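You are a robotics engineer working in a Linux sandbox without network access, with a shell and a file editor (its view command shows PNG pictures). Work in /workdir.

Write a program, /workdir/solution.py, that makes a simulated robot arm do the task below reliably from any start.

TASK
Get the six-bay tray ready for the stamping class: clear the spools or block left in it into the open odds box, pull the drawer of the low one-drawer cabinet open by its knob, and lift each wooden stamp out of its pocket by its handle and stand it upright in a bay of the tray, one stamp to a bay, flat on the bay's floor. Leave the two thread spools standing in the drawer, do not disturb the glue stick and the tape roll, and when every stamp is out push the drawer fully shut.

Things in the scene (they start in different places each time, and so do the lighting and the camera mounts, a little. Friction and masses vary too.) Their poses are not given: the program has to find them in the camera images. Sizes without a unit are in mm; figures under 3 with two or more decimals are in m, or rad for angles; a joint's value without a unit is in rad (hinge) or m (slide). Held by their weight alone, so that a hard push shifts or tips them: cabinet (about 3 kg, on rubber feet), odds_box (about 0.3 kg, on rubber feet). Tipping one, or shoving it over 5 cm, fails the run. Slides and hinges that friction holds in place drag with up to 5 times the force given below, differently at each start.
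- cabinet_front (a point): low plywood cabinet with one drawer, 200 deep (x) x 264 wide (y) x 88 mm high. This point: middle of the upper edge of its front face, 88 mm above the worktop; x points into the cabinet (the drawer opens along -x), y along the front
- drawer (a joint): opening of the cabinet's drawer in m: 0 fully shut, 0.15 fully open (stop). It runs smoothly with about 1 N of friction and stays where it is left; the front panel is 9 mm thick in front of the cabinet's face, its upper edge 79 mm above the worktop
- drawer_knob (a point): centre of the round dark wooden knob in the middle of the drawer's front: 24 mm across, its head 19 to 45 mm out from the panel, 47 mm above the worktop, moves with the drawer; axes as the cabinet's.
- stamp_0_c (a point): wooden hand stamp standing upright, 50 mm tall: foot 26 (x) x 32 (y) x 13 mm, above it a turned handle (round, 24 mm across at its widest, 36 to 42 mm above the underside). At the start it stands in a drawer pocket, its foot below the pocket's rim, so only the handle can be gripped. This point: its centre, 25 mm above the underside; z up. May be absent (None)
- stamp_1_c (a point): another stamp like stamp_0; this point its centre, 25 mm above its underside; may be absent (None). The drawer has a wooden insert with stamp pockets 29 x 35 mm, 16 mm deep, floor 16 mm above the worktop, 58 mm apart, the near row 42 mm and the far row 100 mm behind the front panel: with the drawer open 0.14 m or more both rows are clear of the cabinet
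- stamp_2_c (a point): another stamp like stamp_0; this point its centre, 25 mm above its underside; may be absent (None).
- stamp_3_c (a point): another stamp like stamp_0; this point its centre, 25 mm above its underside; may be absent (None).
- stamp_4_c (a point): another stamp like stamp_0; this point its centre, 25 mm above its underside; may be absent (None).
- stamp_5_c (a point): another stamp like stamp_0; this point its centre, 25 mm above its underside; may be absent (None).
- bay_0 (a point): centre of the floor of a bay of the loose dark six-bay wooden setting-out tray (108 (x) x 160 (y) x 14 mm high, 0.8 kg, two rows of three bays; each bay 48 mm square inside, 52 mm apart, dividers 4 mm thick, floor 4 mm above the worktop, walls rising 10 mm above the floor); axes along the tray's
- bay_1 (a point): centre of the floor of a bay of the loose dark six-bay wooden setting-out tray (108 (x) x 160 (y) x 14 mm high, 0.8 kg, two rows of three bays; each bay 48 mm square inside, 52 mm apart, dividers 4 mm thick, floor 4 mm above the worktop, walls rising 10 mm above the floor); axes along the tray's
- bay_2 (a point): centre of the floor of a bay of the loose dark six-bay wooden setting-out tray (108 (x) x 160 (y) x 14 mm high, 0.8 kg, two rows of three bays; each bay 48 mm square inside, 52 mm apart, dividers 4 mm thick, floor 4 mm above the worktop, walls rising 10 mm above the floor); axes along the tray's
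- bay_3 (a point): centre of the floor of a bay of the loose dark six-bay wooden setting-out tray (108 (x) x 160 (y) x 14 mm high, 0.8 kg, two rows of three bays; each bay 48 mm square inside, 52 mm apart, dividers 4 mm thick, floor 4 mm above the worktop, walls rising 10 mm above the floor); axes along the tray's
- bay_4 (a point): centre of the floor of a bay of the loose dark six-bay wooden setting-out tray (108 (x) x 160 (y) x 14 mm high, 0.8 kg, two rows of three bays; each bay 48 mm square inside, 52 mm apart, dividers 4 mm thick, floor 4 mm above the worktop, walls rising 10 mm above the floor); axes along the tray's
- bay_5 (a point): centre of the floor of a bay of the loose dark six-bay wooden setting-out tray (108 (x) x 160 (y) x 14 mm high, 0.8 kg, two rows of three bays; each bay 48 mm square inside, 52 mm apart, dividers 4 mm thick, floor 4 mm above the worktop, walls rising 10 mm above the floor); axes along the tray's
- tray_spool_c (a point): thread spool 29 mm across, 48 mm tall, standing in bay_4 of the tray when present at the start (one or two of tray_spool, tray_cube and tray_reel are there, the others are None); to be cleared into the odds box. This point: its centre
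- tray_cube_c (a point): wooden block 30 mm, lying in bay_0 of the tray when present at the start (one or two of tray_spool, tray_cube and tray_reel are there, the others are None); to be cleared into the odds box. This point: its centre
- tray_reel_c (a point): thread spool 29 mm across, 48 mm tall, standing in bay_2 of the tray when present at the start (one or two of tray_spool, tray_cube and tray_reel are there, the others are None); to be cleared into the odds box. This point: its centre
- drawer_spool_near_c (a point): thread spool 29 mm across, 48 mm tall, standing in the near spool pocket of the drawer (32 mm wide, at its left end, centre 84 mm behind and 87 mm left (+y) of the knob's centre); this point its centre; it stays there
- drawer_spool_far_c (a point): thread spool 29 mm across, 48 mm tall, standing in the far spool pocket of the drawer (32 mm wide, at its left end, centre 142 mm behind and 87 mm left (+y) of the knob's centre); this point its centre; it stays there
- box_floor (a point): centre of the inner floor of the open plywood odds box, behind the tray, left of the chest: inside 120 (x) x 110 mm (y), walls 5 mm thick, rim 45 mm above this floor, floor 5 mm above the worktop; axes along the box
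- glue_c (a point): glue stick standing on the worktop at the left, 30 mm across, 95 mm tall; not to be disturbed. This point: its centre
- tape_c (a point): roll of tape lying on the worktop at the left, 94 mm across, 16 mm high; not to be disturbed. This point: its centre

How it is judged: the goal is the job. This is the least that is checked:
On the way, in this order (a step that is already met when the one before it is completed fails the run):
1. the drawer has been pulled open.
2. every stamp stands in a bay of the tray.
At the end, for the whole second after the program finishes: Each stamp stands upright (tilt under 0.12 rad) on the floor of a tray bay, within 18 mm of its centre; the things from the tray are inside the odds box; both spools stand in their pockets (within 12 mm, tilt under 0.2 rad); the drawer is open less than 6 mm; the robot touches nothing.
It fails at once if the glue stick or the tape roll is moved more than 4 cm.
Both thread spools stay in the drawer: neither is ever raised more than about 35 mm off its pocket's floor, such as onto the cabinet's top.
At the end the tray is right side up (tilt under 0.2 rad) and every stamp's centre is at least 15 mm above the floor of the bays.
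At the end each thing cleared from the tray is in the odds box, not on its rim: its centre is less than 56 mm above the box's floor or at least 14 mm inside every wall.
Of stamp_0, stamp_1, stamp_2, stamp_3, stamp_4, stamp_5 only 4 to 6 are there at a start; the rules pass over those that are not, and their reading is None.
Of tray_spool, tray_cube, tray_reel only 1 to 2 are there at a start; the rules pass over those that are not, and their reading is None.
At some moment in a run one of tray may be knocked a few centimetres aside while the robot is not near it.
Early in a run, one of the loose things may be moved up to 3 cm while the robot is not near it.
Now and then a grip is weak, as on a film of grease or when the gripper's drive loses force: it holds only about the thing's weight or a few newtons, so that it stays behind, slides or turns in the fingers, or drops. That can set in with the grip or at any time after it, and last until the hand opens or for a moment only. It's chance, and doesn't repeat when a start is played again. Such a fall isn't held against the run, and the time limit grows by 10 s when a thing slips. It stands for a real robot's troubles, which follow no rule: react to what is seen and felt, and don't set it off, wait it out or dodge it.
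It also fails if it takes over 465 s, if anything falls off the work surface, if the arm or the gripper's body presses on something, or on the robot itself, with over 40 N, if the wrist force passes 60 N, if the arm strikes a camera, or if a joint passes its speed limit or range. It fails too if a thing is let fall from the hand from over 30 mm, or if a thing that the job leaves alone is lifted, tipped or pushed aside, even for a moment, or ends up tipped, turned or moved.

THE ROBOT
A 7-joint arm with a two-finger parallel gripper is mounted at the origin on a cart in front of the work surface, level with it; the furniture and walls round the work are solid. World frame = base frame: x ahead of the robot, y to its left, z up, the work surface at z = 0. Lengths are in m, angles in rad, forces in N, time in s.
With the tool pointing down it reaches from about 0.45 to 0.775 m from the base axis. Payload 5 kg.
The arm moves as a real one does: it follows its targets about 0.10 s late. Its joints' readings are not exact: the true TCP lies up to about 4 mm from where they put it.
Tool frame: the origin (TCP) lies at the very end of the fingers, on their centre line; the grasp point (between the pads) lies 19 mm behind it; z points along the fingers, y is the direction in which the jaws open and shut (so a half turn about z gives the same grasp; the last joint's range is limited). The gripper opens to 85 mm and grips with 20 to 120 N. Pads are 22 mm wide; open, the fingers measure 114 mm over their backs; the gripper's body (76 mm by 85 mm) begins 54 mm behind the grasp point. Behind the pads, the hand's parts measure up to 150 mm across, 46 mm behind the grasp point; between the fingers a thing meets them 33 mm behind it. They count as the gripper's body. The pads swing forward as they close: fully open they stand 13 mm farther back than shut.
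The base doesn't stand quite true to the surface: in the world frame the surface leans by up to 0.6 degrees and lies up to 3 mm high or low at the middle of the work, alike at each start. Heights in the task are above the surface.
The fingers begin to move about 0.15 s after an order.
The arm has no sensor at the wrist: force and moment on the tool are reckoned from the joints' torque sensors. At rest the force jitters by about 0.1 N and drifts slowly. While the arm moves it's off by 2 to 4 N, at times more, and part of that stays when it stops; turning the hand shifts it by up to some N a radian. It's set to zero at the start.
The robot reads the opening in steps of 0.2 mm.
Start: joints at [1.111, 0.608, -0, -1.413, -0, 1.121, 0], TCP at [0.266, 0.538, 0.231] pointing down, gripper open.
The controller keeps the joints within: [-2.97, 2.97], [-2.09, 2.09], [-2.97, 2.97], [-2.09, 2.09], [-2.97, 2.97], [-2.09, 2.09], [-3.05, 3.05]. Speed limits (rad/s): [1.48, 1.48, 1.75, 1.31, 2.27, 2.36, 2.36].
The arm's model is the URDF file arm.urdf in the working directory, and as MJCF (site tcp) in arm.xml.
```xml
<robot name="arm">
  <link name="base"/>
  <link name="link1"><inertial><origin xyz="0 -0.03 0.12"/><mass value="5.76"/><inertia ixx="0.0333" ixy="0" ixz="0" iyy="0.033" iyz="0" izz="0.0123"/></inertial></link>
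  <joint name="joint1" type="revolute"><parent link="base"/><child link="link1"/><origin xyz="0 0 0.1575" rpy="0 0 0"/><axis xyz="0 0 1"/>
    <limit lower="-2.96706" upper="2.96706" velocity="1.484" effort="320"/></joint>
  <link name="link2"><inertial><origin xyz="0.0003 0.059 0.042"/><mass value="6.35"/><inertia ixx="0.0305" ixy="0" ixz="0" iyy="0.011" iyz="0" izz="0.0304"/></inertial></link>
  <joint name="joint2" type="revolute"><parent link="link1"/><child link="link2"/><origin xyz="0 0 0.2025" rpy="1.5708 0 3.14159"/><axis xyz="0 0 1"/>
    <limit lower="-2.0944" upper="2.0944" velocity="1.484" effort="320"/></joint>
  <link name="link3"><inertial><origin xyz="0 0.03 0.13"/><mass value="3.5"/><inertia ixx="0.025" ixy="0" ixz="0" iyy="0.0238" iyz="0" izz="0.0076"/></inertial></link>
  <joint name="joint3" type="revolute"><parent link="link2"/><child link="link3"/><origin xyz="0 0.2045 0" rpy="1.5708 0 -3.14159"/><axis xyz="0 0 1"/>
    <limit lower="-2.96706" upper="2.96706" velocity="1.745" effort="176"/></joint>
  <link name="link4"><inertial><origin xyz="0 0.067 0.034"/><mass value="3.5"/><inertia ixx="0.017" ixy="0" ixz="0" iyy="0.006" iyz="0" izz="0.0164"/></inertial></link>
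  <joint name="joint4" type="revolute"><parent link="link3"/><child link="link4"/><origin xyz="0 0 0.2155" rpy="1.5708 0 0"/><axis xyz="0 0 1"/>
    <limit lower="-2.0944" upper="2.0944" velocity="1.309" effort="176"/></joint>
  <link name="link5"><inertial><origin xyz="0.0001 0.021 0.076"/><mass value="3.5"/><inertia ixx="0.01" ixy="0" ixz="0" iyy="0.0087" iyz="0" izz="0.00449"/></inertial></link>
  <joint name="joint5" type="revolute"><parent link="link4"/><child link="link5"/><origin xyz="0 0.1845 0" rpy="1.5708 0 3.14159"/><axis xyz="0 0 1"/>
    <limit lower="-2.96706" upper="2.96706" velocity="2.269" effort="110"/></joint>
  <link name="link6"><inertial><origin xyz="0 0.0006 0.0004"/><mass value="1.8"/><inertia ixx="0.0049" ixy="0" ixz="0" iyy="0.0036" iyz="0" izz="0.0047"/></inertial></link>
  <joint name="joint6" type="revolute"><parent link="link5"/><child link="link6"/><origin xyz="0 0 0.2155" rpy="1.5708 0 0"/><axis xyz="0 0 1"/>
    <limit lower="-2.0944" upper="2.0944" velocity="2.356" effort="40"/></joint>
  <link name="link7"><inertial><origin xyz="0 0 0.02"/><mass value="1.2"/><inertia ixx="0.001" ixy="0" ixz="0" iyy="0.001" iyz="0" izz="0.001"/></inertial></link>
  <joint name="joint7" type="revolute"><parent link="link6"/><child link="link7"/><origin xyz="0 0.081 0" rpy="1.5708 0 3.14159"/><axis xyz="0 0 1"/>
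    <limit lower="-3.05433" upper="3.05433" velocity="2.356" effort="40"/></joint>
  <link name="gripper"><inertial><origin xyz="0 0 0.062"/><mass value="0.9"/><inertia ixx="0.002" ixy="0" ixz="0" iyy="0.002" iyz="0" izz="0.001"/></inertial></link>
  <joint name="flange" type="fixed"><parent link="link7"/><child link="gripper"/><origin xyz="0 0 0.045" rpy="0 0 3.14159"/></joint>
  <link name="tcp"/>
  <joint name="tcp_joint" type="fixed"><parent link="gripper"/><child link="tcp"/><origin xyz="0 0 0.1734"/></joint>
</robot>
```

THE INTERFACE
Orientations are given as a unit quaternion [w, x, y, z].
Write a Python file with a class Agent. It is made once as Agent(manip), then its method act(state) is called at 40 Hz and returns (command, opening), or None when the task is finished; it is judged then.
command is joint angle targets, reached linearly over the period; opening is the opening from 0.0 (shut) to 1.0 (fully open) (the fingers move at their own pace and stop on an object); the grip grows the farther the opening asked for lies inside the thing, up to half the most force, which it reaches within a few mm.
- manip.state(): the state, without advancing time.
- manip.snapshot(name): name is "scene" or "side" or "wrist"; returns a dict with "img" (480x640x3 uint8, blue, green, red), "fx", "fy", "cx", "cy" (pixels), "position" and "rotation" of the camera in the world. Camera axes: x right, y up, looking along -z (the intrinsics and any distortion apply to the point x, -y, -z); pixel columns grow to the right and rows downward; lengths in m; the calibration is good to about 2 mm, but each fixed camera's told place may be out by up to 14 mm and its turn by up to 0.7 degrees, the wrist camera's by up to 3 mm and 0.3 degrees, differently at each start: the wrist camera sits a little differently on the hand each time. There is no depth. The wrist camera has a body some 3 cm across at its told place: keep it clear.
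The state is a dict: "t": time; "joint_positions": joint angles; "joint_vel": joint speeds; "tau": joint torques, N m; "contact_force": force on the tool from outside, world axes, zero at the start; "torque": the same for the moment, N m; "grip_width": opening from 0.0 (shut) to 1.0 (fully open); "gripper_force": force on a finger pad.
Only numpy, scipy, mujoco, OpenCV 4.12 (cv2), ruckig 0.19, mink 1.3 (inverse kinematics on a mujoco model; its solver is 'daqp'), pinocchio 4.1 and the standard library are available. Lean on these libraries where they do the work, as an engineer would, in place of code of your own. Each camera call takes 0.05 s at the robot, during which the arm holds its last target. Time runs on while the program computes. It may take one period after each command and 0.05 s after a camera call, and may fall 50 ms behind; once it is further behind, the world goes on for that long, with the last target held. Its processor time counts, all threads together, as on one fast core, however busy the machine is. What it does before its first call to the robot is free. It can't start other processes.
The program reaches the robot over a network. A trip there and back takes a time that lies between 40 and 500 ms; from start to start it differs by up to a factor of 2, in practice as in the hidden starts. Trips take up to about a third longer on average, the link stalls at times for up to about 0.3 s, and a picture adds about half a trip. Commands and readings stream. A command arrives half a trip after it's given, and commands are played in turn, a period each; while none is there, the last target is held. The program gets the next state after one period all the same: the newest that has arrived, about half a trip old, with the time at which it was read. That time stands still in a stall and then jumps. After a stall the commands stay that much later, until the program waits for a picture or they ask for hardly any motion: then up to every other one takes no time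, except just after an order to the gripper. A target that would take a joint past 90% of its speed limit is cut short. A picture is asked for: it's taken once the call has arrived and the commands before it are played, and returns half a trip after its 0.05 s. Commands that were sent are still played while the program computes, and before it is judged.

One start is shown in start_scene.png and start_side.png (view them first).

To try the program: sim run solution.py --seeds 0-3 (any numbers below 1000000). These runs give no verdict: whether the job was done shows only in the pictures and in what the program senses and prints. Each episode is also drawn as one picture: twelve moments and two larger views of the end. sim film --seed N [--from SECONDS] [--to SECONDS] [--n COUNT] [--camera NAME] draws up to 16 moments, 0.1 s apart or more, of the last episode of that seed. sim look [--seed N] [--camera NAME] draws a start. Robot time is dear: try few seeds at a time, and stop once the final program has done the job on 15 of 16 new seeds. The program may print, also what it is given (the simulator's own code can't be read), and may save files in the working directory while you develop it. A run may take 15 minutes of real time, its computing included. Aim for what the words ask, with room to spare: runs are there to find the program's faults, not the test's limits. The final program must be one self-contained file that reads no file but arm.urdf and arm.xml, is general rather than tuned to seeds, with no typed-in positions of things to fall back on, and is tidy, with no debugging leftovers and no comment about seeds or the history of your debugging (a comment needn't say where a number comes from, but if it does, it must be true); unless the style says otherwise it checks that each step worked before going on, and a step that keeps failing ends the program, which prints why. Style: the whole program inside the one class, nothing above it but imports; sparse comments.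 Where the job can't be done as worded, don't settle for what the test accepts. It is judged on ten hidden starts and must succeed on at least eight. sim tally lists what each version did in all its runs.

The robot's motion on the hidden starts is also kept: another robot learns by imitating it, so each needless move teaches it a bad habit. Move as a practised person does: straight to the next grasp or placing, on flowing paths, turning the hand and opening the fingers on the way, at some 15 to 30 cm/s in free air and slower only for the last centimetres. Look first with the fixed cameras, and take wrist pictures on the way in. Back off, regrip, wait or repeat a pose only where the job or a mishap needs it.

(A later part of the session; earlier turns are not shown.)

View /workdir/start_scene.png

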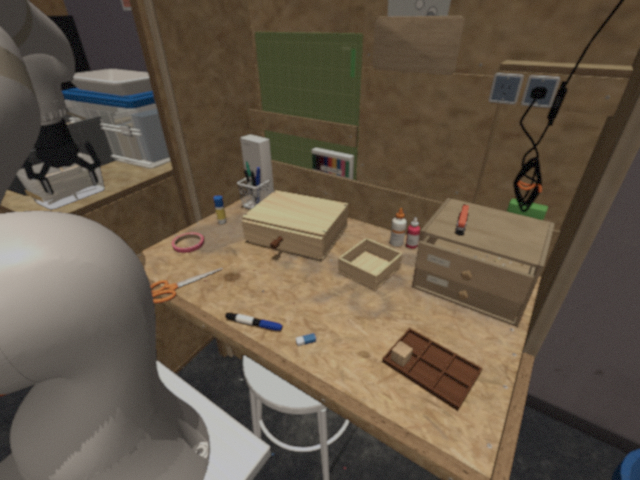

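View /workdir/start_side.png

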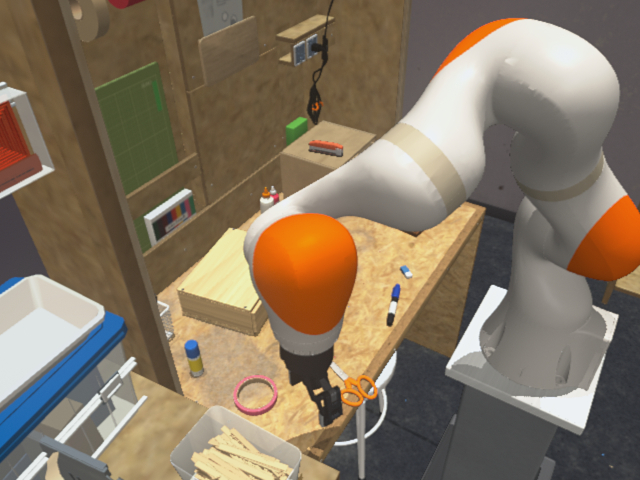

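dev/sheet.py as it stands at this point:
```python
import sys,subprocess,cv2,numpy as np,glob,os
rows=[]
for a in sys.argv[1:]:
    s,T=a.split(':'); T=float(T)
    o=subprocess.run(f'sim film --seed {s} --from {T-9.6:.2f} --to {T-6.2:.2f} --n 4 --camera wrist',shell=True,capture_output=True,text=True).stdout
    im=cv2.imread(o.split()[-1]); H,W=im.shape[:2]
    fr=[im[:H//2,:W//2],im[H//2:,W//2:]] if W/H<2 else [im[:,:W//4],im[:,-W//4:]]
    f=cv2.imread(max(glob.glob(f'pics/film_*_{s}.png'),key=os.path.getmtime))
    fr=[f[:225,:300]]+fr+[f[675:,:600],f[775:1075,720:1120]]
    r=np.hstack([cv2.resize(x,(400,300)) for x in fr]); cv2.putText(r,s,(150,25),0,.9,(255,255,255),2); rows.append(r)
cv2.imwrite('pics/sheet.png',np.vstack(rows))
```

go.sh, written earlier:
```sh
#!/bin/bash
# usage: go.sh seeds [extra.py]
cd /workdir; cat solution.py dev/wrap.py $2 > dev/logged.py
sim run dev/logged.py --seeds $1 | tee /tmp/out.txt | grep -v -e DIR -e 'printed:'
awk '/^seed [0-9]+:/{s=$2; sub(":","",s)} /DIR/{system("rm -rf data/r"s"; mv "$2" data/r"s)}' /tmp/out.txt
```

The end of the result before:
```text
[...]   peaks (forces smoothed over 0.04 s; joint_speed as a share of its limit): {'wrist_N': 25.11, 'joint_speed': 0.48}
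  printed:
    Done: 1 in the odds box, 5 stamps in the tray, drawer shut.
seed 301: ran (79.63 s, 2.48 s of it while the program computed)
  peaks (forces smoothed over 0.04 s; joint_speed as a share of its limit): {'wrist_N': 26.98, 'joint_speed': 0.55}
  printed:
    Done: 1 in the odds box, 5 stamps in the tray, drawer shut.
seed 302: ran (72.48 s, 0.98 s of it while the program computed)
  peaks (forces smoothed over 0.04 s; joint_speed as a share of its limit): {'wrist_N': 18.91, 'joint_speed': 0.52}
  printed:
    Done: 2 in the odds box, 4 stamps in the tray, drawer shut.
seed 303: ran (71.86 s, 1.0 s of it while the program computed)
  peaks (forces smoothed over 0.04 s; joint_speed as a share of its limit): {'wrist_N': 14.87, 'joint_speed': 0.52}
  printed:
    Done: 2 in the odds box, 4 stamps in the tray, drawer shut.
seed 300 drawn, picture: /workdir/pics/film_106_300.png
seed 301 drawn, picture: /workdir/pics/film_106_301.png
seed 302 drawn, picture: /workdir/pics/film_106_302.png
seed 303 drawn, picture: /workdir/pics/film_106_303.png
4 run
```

```bash
cd /workdir && python dev/sheet.py 300:70.94 301:79.63 302:72.48 303:71.86; sim run solution.py --seeds 304-307
```

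View /workdir/pics/sheet.png

View /workdir/pics/film_106_301.png

```text
seed 304: ran (82.24 s, 1.12 s of it while the program computed)
  peaks (forces smoothed over 0.04 s; joint_speed as a share of its limit): {'wrist_N': 23.56, 'joint_speed': 0.51}
  printed:
    Done: 1 in the odds box, 6 stamps in the tray, drawer shut.
seed 305: ran (66.22 s, 0.9 s of it while the program computed)
  peaks (forces smoothed over 0.04 s; joint_speed as a share of its limit): {'wrist_N': 17.27, 'joint_speed': 0.56}
  printed:
    Done: 1 in the odds box, 4 stamps in the tray, drawer shut.
seed 306: ran (79.73 s, 0.95 s of it while the program computed)
  peaks (forces smoothed over 0.04 s; joint_speed as a share of its limit): {'wrist_N': 18.38, 'joint_speed': 0.53}
  printed:
    Done: 1 in the odds box, 5 stamps in the tray, drawer shut.
seed 307: stopped at 22.17 s: the force at the wrist passed 60 N (22.17 s, 0.17 s of it while the program computed)
  peaks (forces smoothed over 0.04 s; joint_speed as a share of its limit): {'wrist_N': 62.26, 'joint_speed': 0.51}
seed 304 drawn, picture: /workdir/pics/film_110_304.png
seed 305 drawn, picture: /workdir/pics/film_110_305.png
seed 306 drawn, picture: /workdir/pics/film_110_306.png
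seed 307 drawn, picture: /workdir/pics/film_110_307.png
4 run
```

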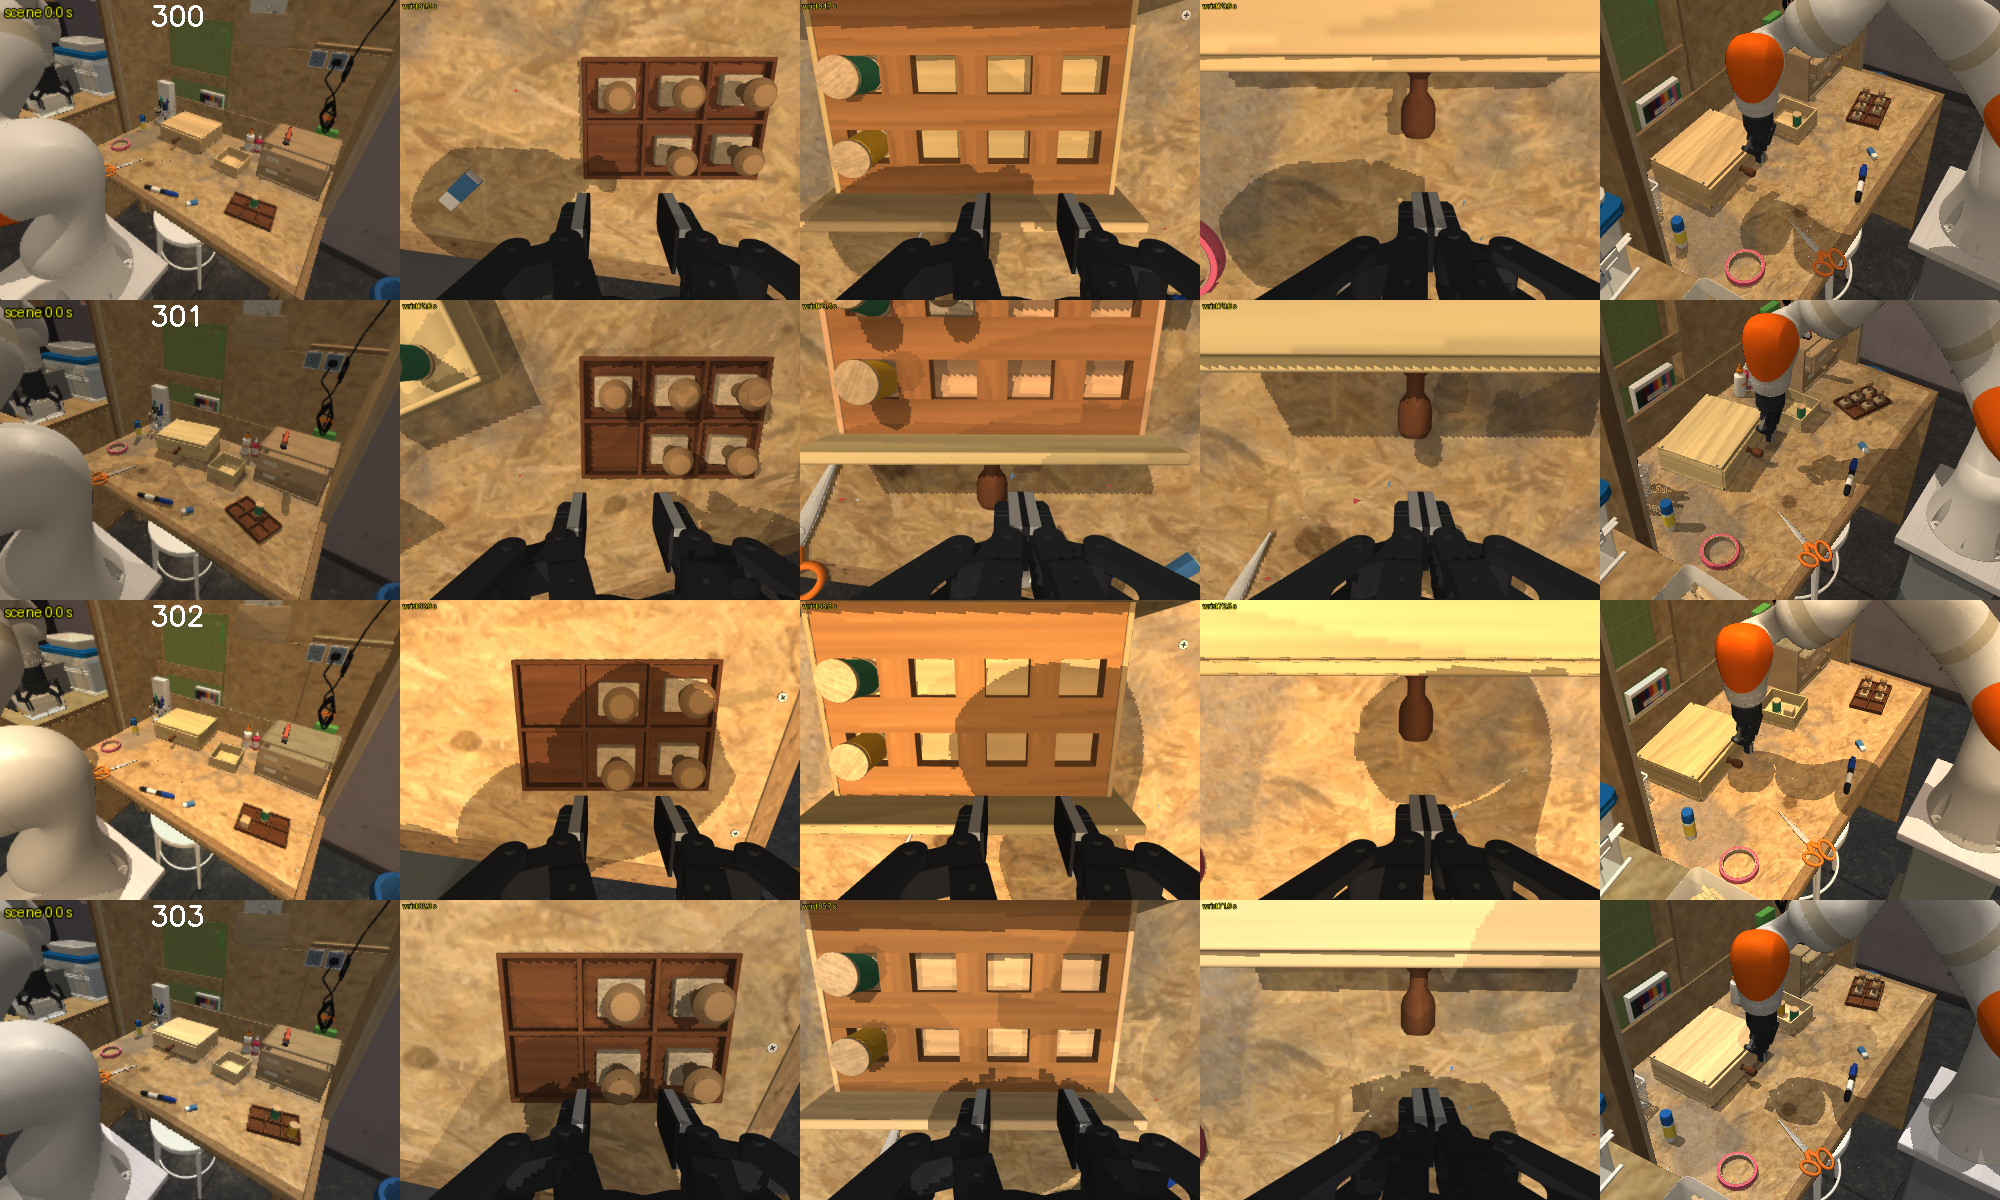

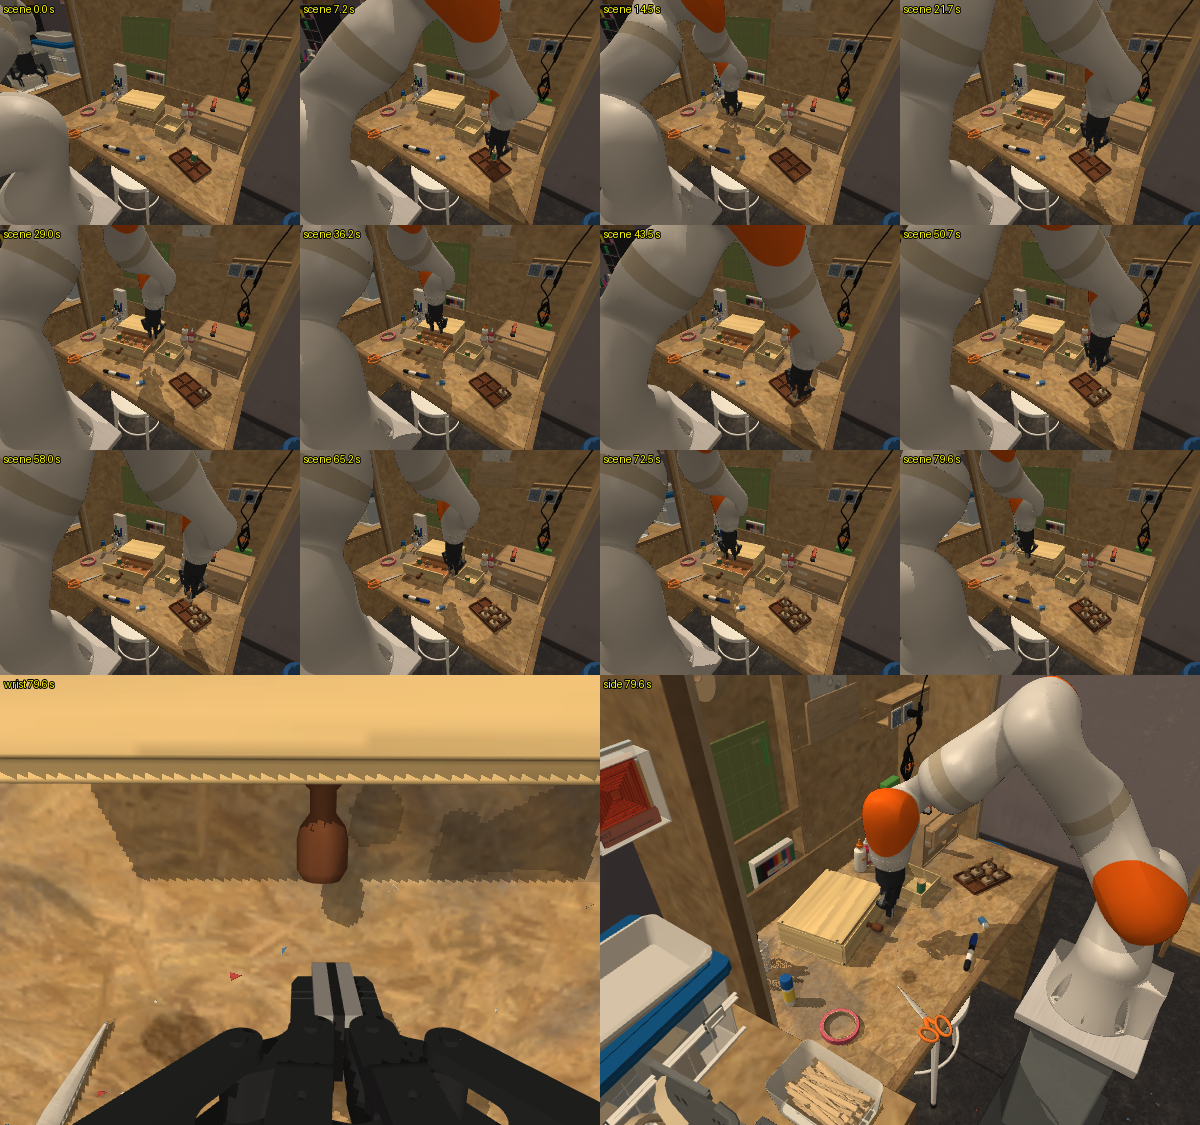

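```bash
cd /workdir && cp $(sim film --seed 307 --from 15 --to 22.17 --n 16 --camera wrist | awk '{print $2}') pics/a.png; cp $(sim film --seed 301 --from 25 --to 40 --n 16 --camera wrist | awk '{print $2}') pics/b.png; python dev/sheet.py 304:82.24 305:66.22 306:79.73; echo "def SABOTAGE(s,r): return None if s.state['t']>27 else r" > /tmp/cut.py; dev/go.sh 301,307 /tmp/cut.py; cat data/r301/log.txt data/r307/log.txt | cut -c1-160
```

View /workdir/pics/a.png

View /workdir/pics/b.png

View /workdir/pics/sheet.png

```text
seed 301: ran (28.77 s, 0.47 s of it while the program computed)
  peaks (forces smoothed over 0.04 s; joint_speed as a share of its limit): {'wrist_N': 12.15, 'joint_speed': 0.43}
seed 307: ran (28.81 s, 0.32 s of it while the program computed)
  peaks (forces smoothed over 0.04 s; joint_speed as a share of its limit): {'wrist_N': 9.59, 'joint_speed': 0.51}
seed 301 drawn, picture: /workdir/pics/film_112_301.png
seed 307 drawn, picture: /workdir/pics/film_112_307.png
2 run
0.00 pic 0 scene survey
0.42 fit tray [ 0.4701 -0.2731  0.     -0.3615  0.      0.    ] v=2370 m=0.63 a=3738
4.17 travel ('', 0.0, 47.9)
4.17 pic 1 wrist look_at_tray
4.79 fit tray [ 0.4634 -0.2785  0.     -0.3854  0.      0.    ] v=43841 m=0.82 a=53183
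4.79 fit tray [ 0.4631 -0.2788 -0.0038 -0.3857  0.      0.    ] v=44952 m=0.87 a=51850
4.79 correct_camera [-0.     -0.      0.0038]
4.79 fit block [ 0.4872 -0.2888  0.019  -0.168   0.      0.    ] v=2394 m=0.66 a=3654
4.79 fit spool [ 0.489  -0.2883  0.028  -0.3857  0.      0.    ] v=2939 m=0.97 a=3171
4.79 plan_grasp namespace(hand=array([ 0.489 , -0.2883,  0.02  , -0.3857,  0.    ,  0.    ]), width=np.float64(0.029), gap=np.float64(0.047), grip=0.0275, can_s
8.34 travel ('', 27.6, 28.1)
8.34 pic 2 wrist put_in_box
8.97 plan_put [ 0.5876 -0.0945  0.023  -0.      0.      0.    ]
10.30 put_down 
12.08 travel ('', 0.0, 46.0)
12.08 pic 3 wrist open_drawer
12.71 correct_camera [ 0.0033 -0.0004  0.0038]
12.71 fit knob [0.5824 0.151  0.047  0.     0.     0.    ] v=2804 m=0.86 a=3264
12.71 square_to_panel [0.5824 0.151  0.047  0.164  0.     0.    ]
12.71 fit knob [0.5824 0.1504 0.047  0.164  0.     0.    ] v=2997 m=0.91 a=3282
16.82 travel ('', 0.0, 41.9)
16.82 pic 4 wrist look_in_drawer
17.48 fit stamp [0.5353 0.0541 0.055  0.164  0.     0.    ] v=2527 m=0.43 a=4529
17.48 fit stamp [0.5934 0.0631 0.055  0.164  0.     0.    ] v=3051 m=0.60 a=4677
17.48 fit stamp [0.526  0.1117 0.055  0.164  0.     0.    ] v=2282 m=0.31 a=4035
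17.48 fit stamp [0.5844 0.1212 0.055  0.164  0.     0.    ] v=2841 m=0.37 a=3922
17.48 fit stamp [0.5168 0.1696 0.055  0.164  0.     0.    ] v=2460 m=0.40 a=4396
17.48 look_in_drawer (array([-0.1445, -0.    ,  0.    ]), 5)
17.48 plan_grasp namespace(hand=array([0.5353, 0.0541, 0.037 , 0.164 , 0.    , 0.    ]), width=np.float64(0.024000000000000004), gap=np.float64(0.042), grip=0.0
21.36 travel ('', 26.1, 22.2)
21.36 pic 5 wrist look_at_tray
22.01 fit stamp [ 0.42   -0.3153  0.1372 -0.3857  0.     -0.0138] v=1805 m=0.14 a=8027
22.01 fit stamp [ 0.42   -0.3154  0.1371 -0.3857  0.0069 -0.0121] v=1813 m=0.14 a=7960
22.01 check_hold [-0.    -0.     0.018  0.     0.    -0.   ]
22.01 fit tray [ 0.4668 -0.2807  0.     -0.3867  0.      0.    ] v=59699 m=1.00 a=59930
22.01 check_tray (6, 0, [])
22.01 plan_put [ 0.4712 -0.3387  0.025  -0.3867  0.      0.    ]
23.91 feel (True, array([ 0.4712, -0.3387,  0.0249]), array([0.0659, 1.0022, 7.6359]), 11.9)
24.02 put_down 
24.02 plan_grasp namespace(hand=array([0.5934, 0.0631, 0.037 , 0.164 , 0.    , 0.    ]), width=np.float64(0.024000000000000004), gap=np.float64(0.042), grip=0.0
0.00 pic 0 scene survey
0.50 fit tray [ 0.4163 -0.3324  0.      0.1962  0.      0.    ] v=2121 m=0.47 a=4495
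4.39 travel ('', 0.0, 47.9)
4.39 pic 1 wrist look_at_tray
5.19 fit tray [ 0.4363 -0.3446  0.      0.2569  0.      0.    ] v=40444 m=0.71 a=56979
5.19 fit tray [ 0.4367 -0.3453 -0.0039  0.2556  0.      0.    ] v=41702 m=0.75 a=55471
5.19 correct_camera [-0.      0.      0.0039]
5.19 fit block [ 0.4623 -0.3386  0.019   0.96    0.      0.    ] v=2641 m=0.69 a=3840
5.19 fit spool [ 0.4628 -0.3365  0.028   0.2556  0.      0.    ] v=3121 m=0.98 a=3304
5.19 fit block [ 0.3979 -0.3002  0.019   0.2141  0.      0.    ] v=3274 m=0.90 a=3642
5.19 fit spool [ 0.4041 -0.3007  0.028   0.2556  0.      0.    ] v=2098 m=0.88 a=3277
5.19 plan_grasp namespace(hand=array([ 0.4628, -0.3365,  0.02  ,  0.2556,  0.    ,  0.    ]), width=np.float64(0.028999999999999995), gap=np.float64(0.046999999
8.77 travel ('', 27.7, 28.1)
8.77 pic 2 wrist put_in_box
9.57 plan_put [ 0.6522 -0.1401  0.023   1.6908  0.      0.    ]
12.07 put_down 
14.72 travel ('', 0.0, 41.0)
14.72 pic 3 wrist look_at_tray
15.48 fit tray [ 0.4369 -0.3451  0.      0.2567  0.      0.    ] v=44929 m=0.86 a=52502
15.48 fit block [ 0.3981 -0.2999  0.019   0.2017  0.      0.    ] v=3418 m=0.91 a=3769
15.48 fit spool [ 0.4086 -0.3017  0.028   0.2567  0.      0.    ] v=1793 m=0.85 a=3432
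15.48 plan_grasp namespace(hand=array([ 0.3981, -0.2999,  0.019 ,  0.2017,  0.    ,  0.    ]), width=np.float64(0.030000000000000002), gap=np.float64(0.048), gr
19.01 travel ('', 2.8, 29.8)
19.01 pic 4 wrist put_in_box
19.71 plan_put [ 0.6068 -0.135   0.022  -0.6654  0.      0.    ]
21.62 put_down 
23.87 travel ('', 0.0, 46.0)
23.87 pic 5 wrist open_drawer
24.55 correct_camera [0.0008 0.0029 0.0039]
24.55 fit knob [0.5993 0.1939 0.047  0.     0.     0.    ] v=3320 m=0.91 a=3658
24.55 square_to_panel [0.5993 0.1939 0.047  0.16   0.     0.    ]
24.55 fit knob [0.5997 0.1935 0.047  0.16   0.     0.    ] v=3564 m=0.97 a=3663
```

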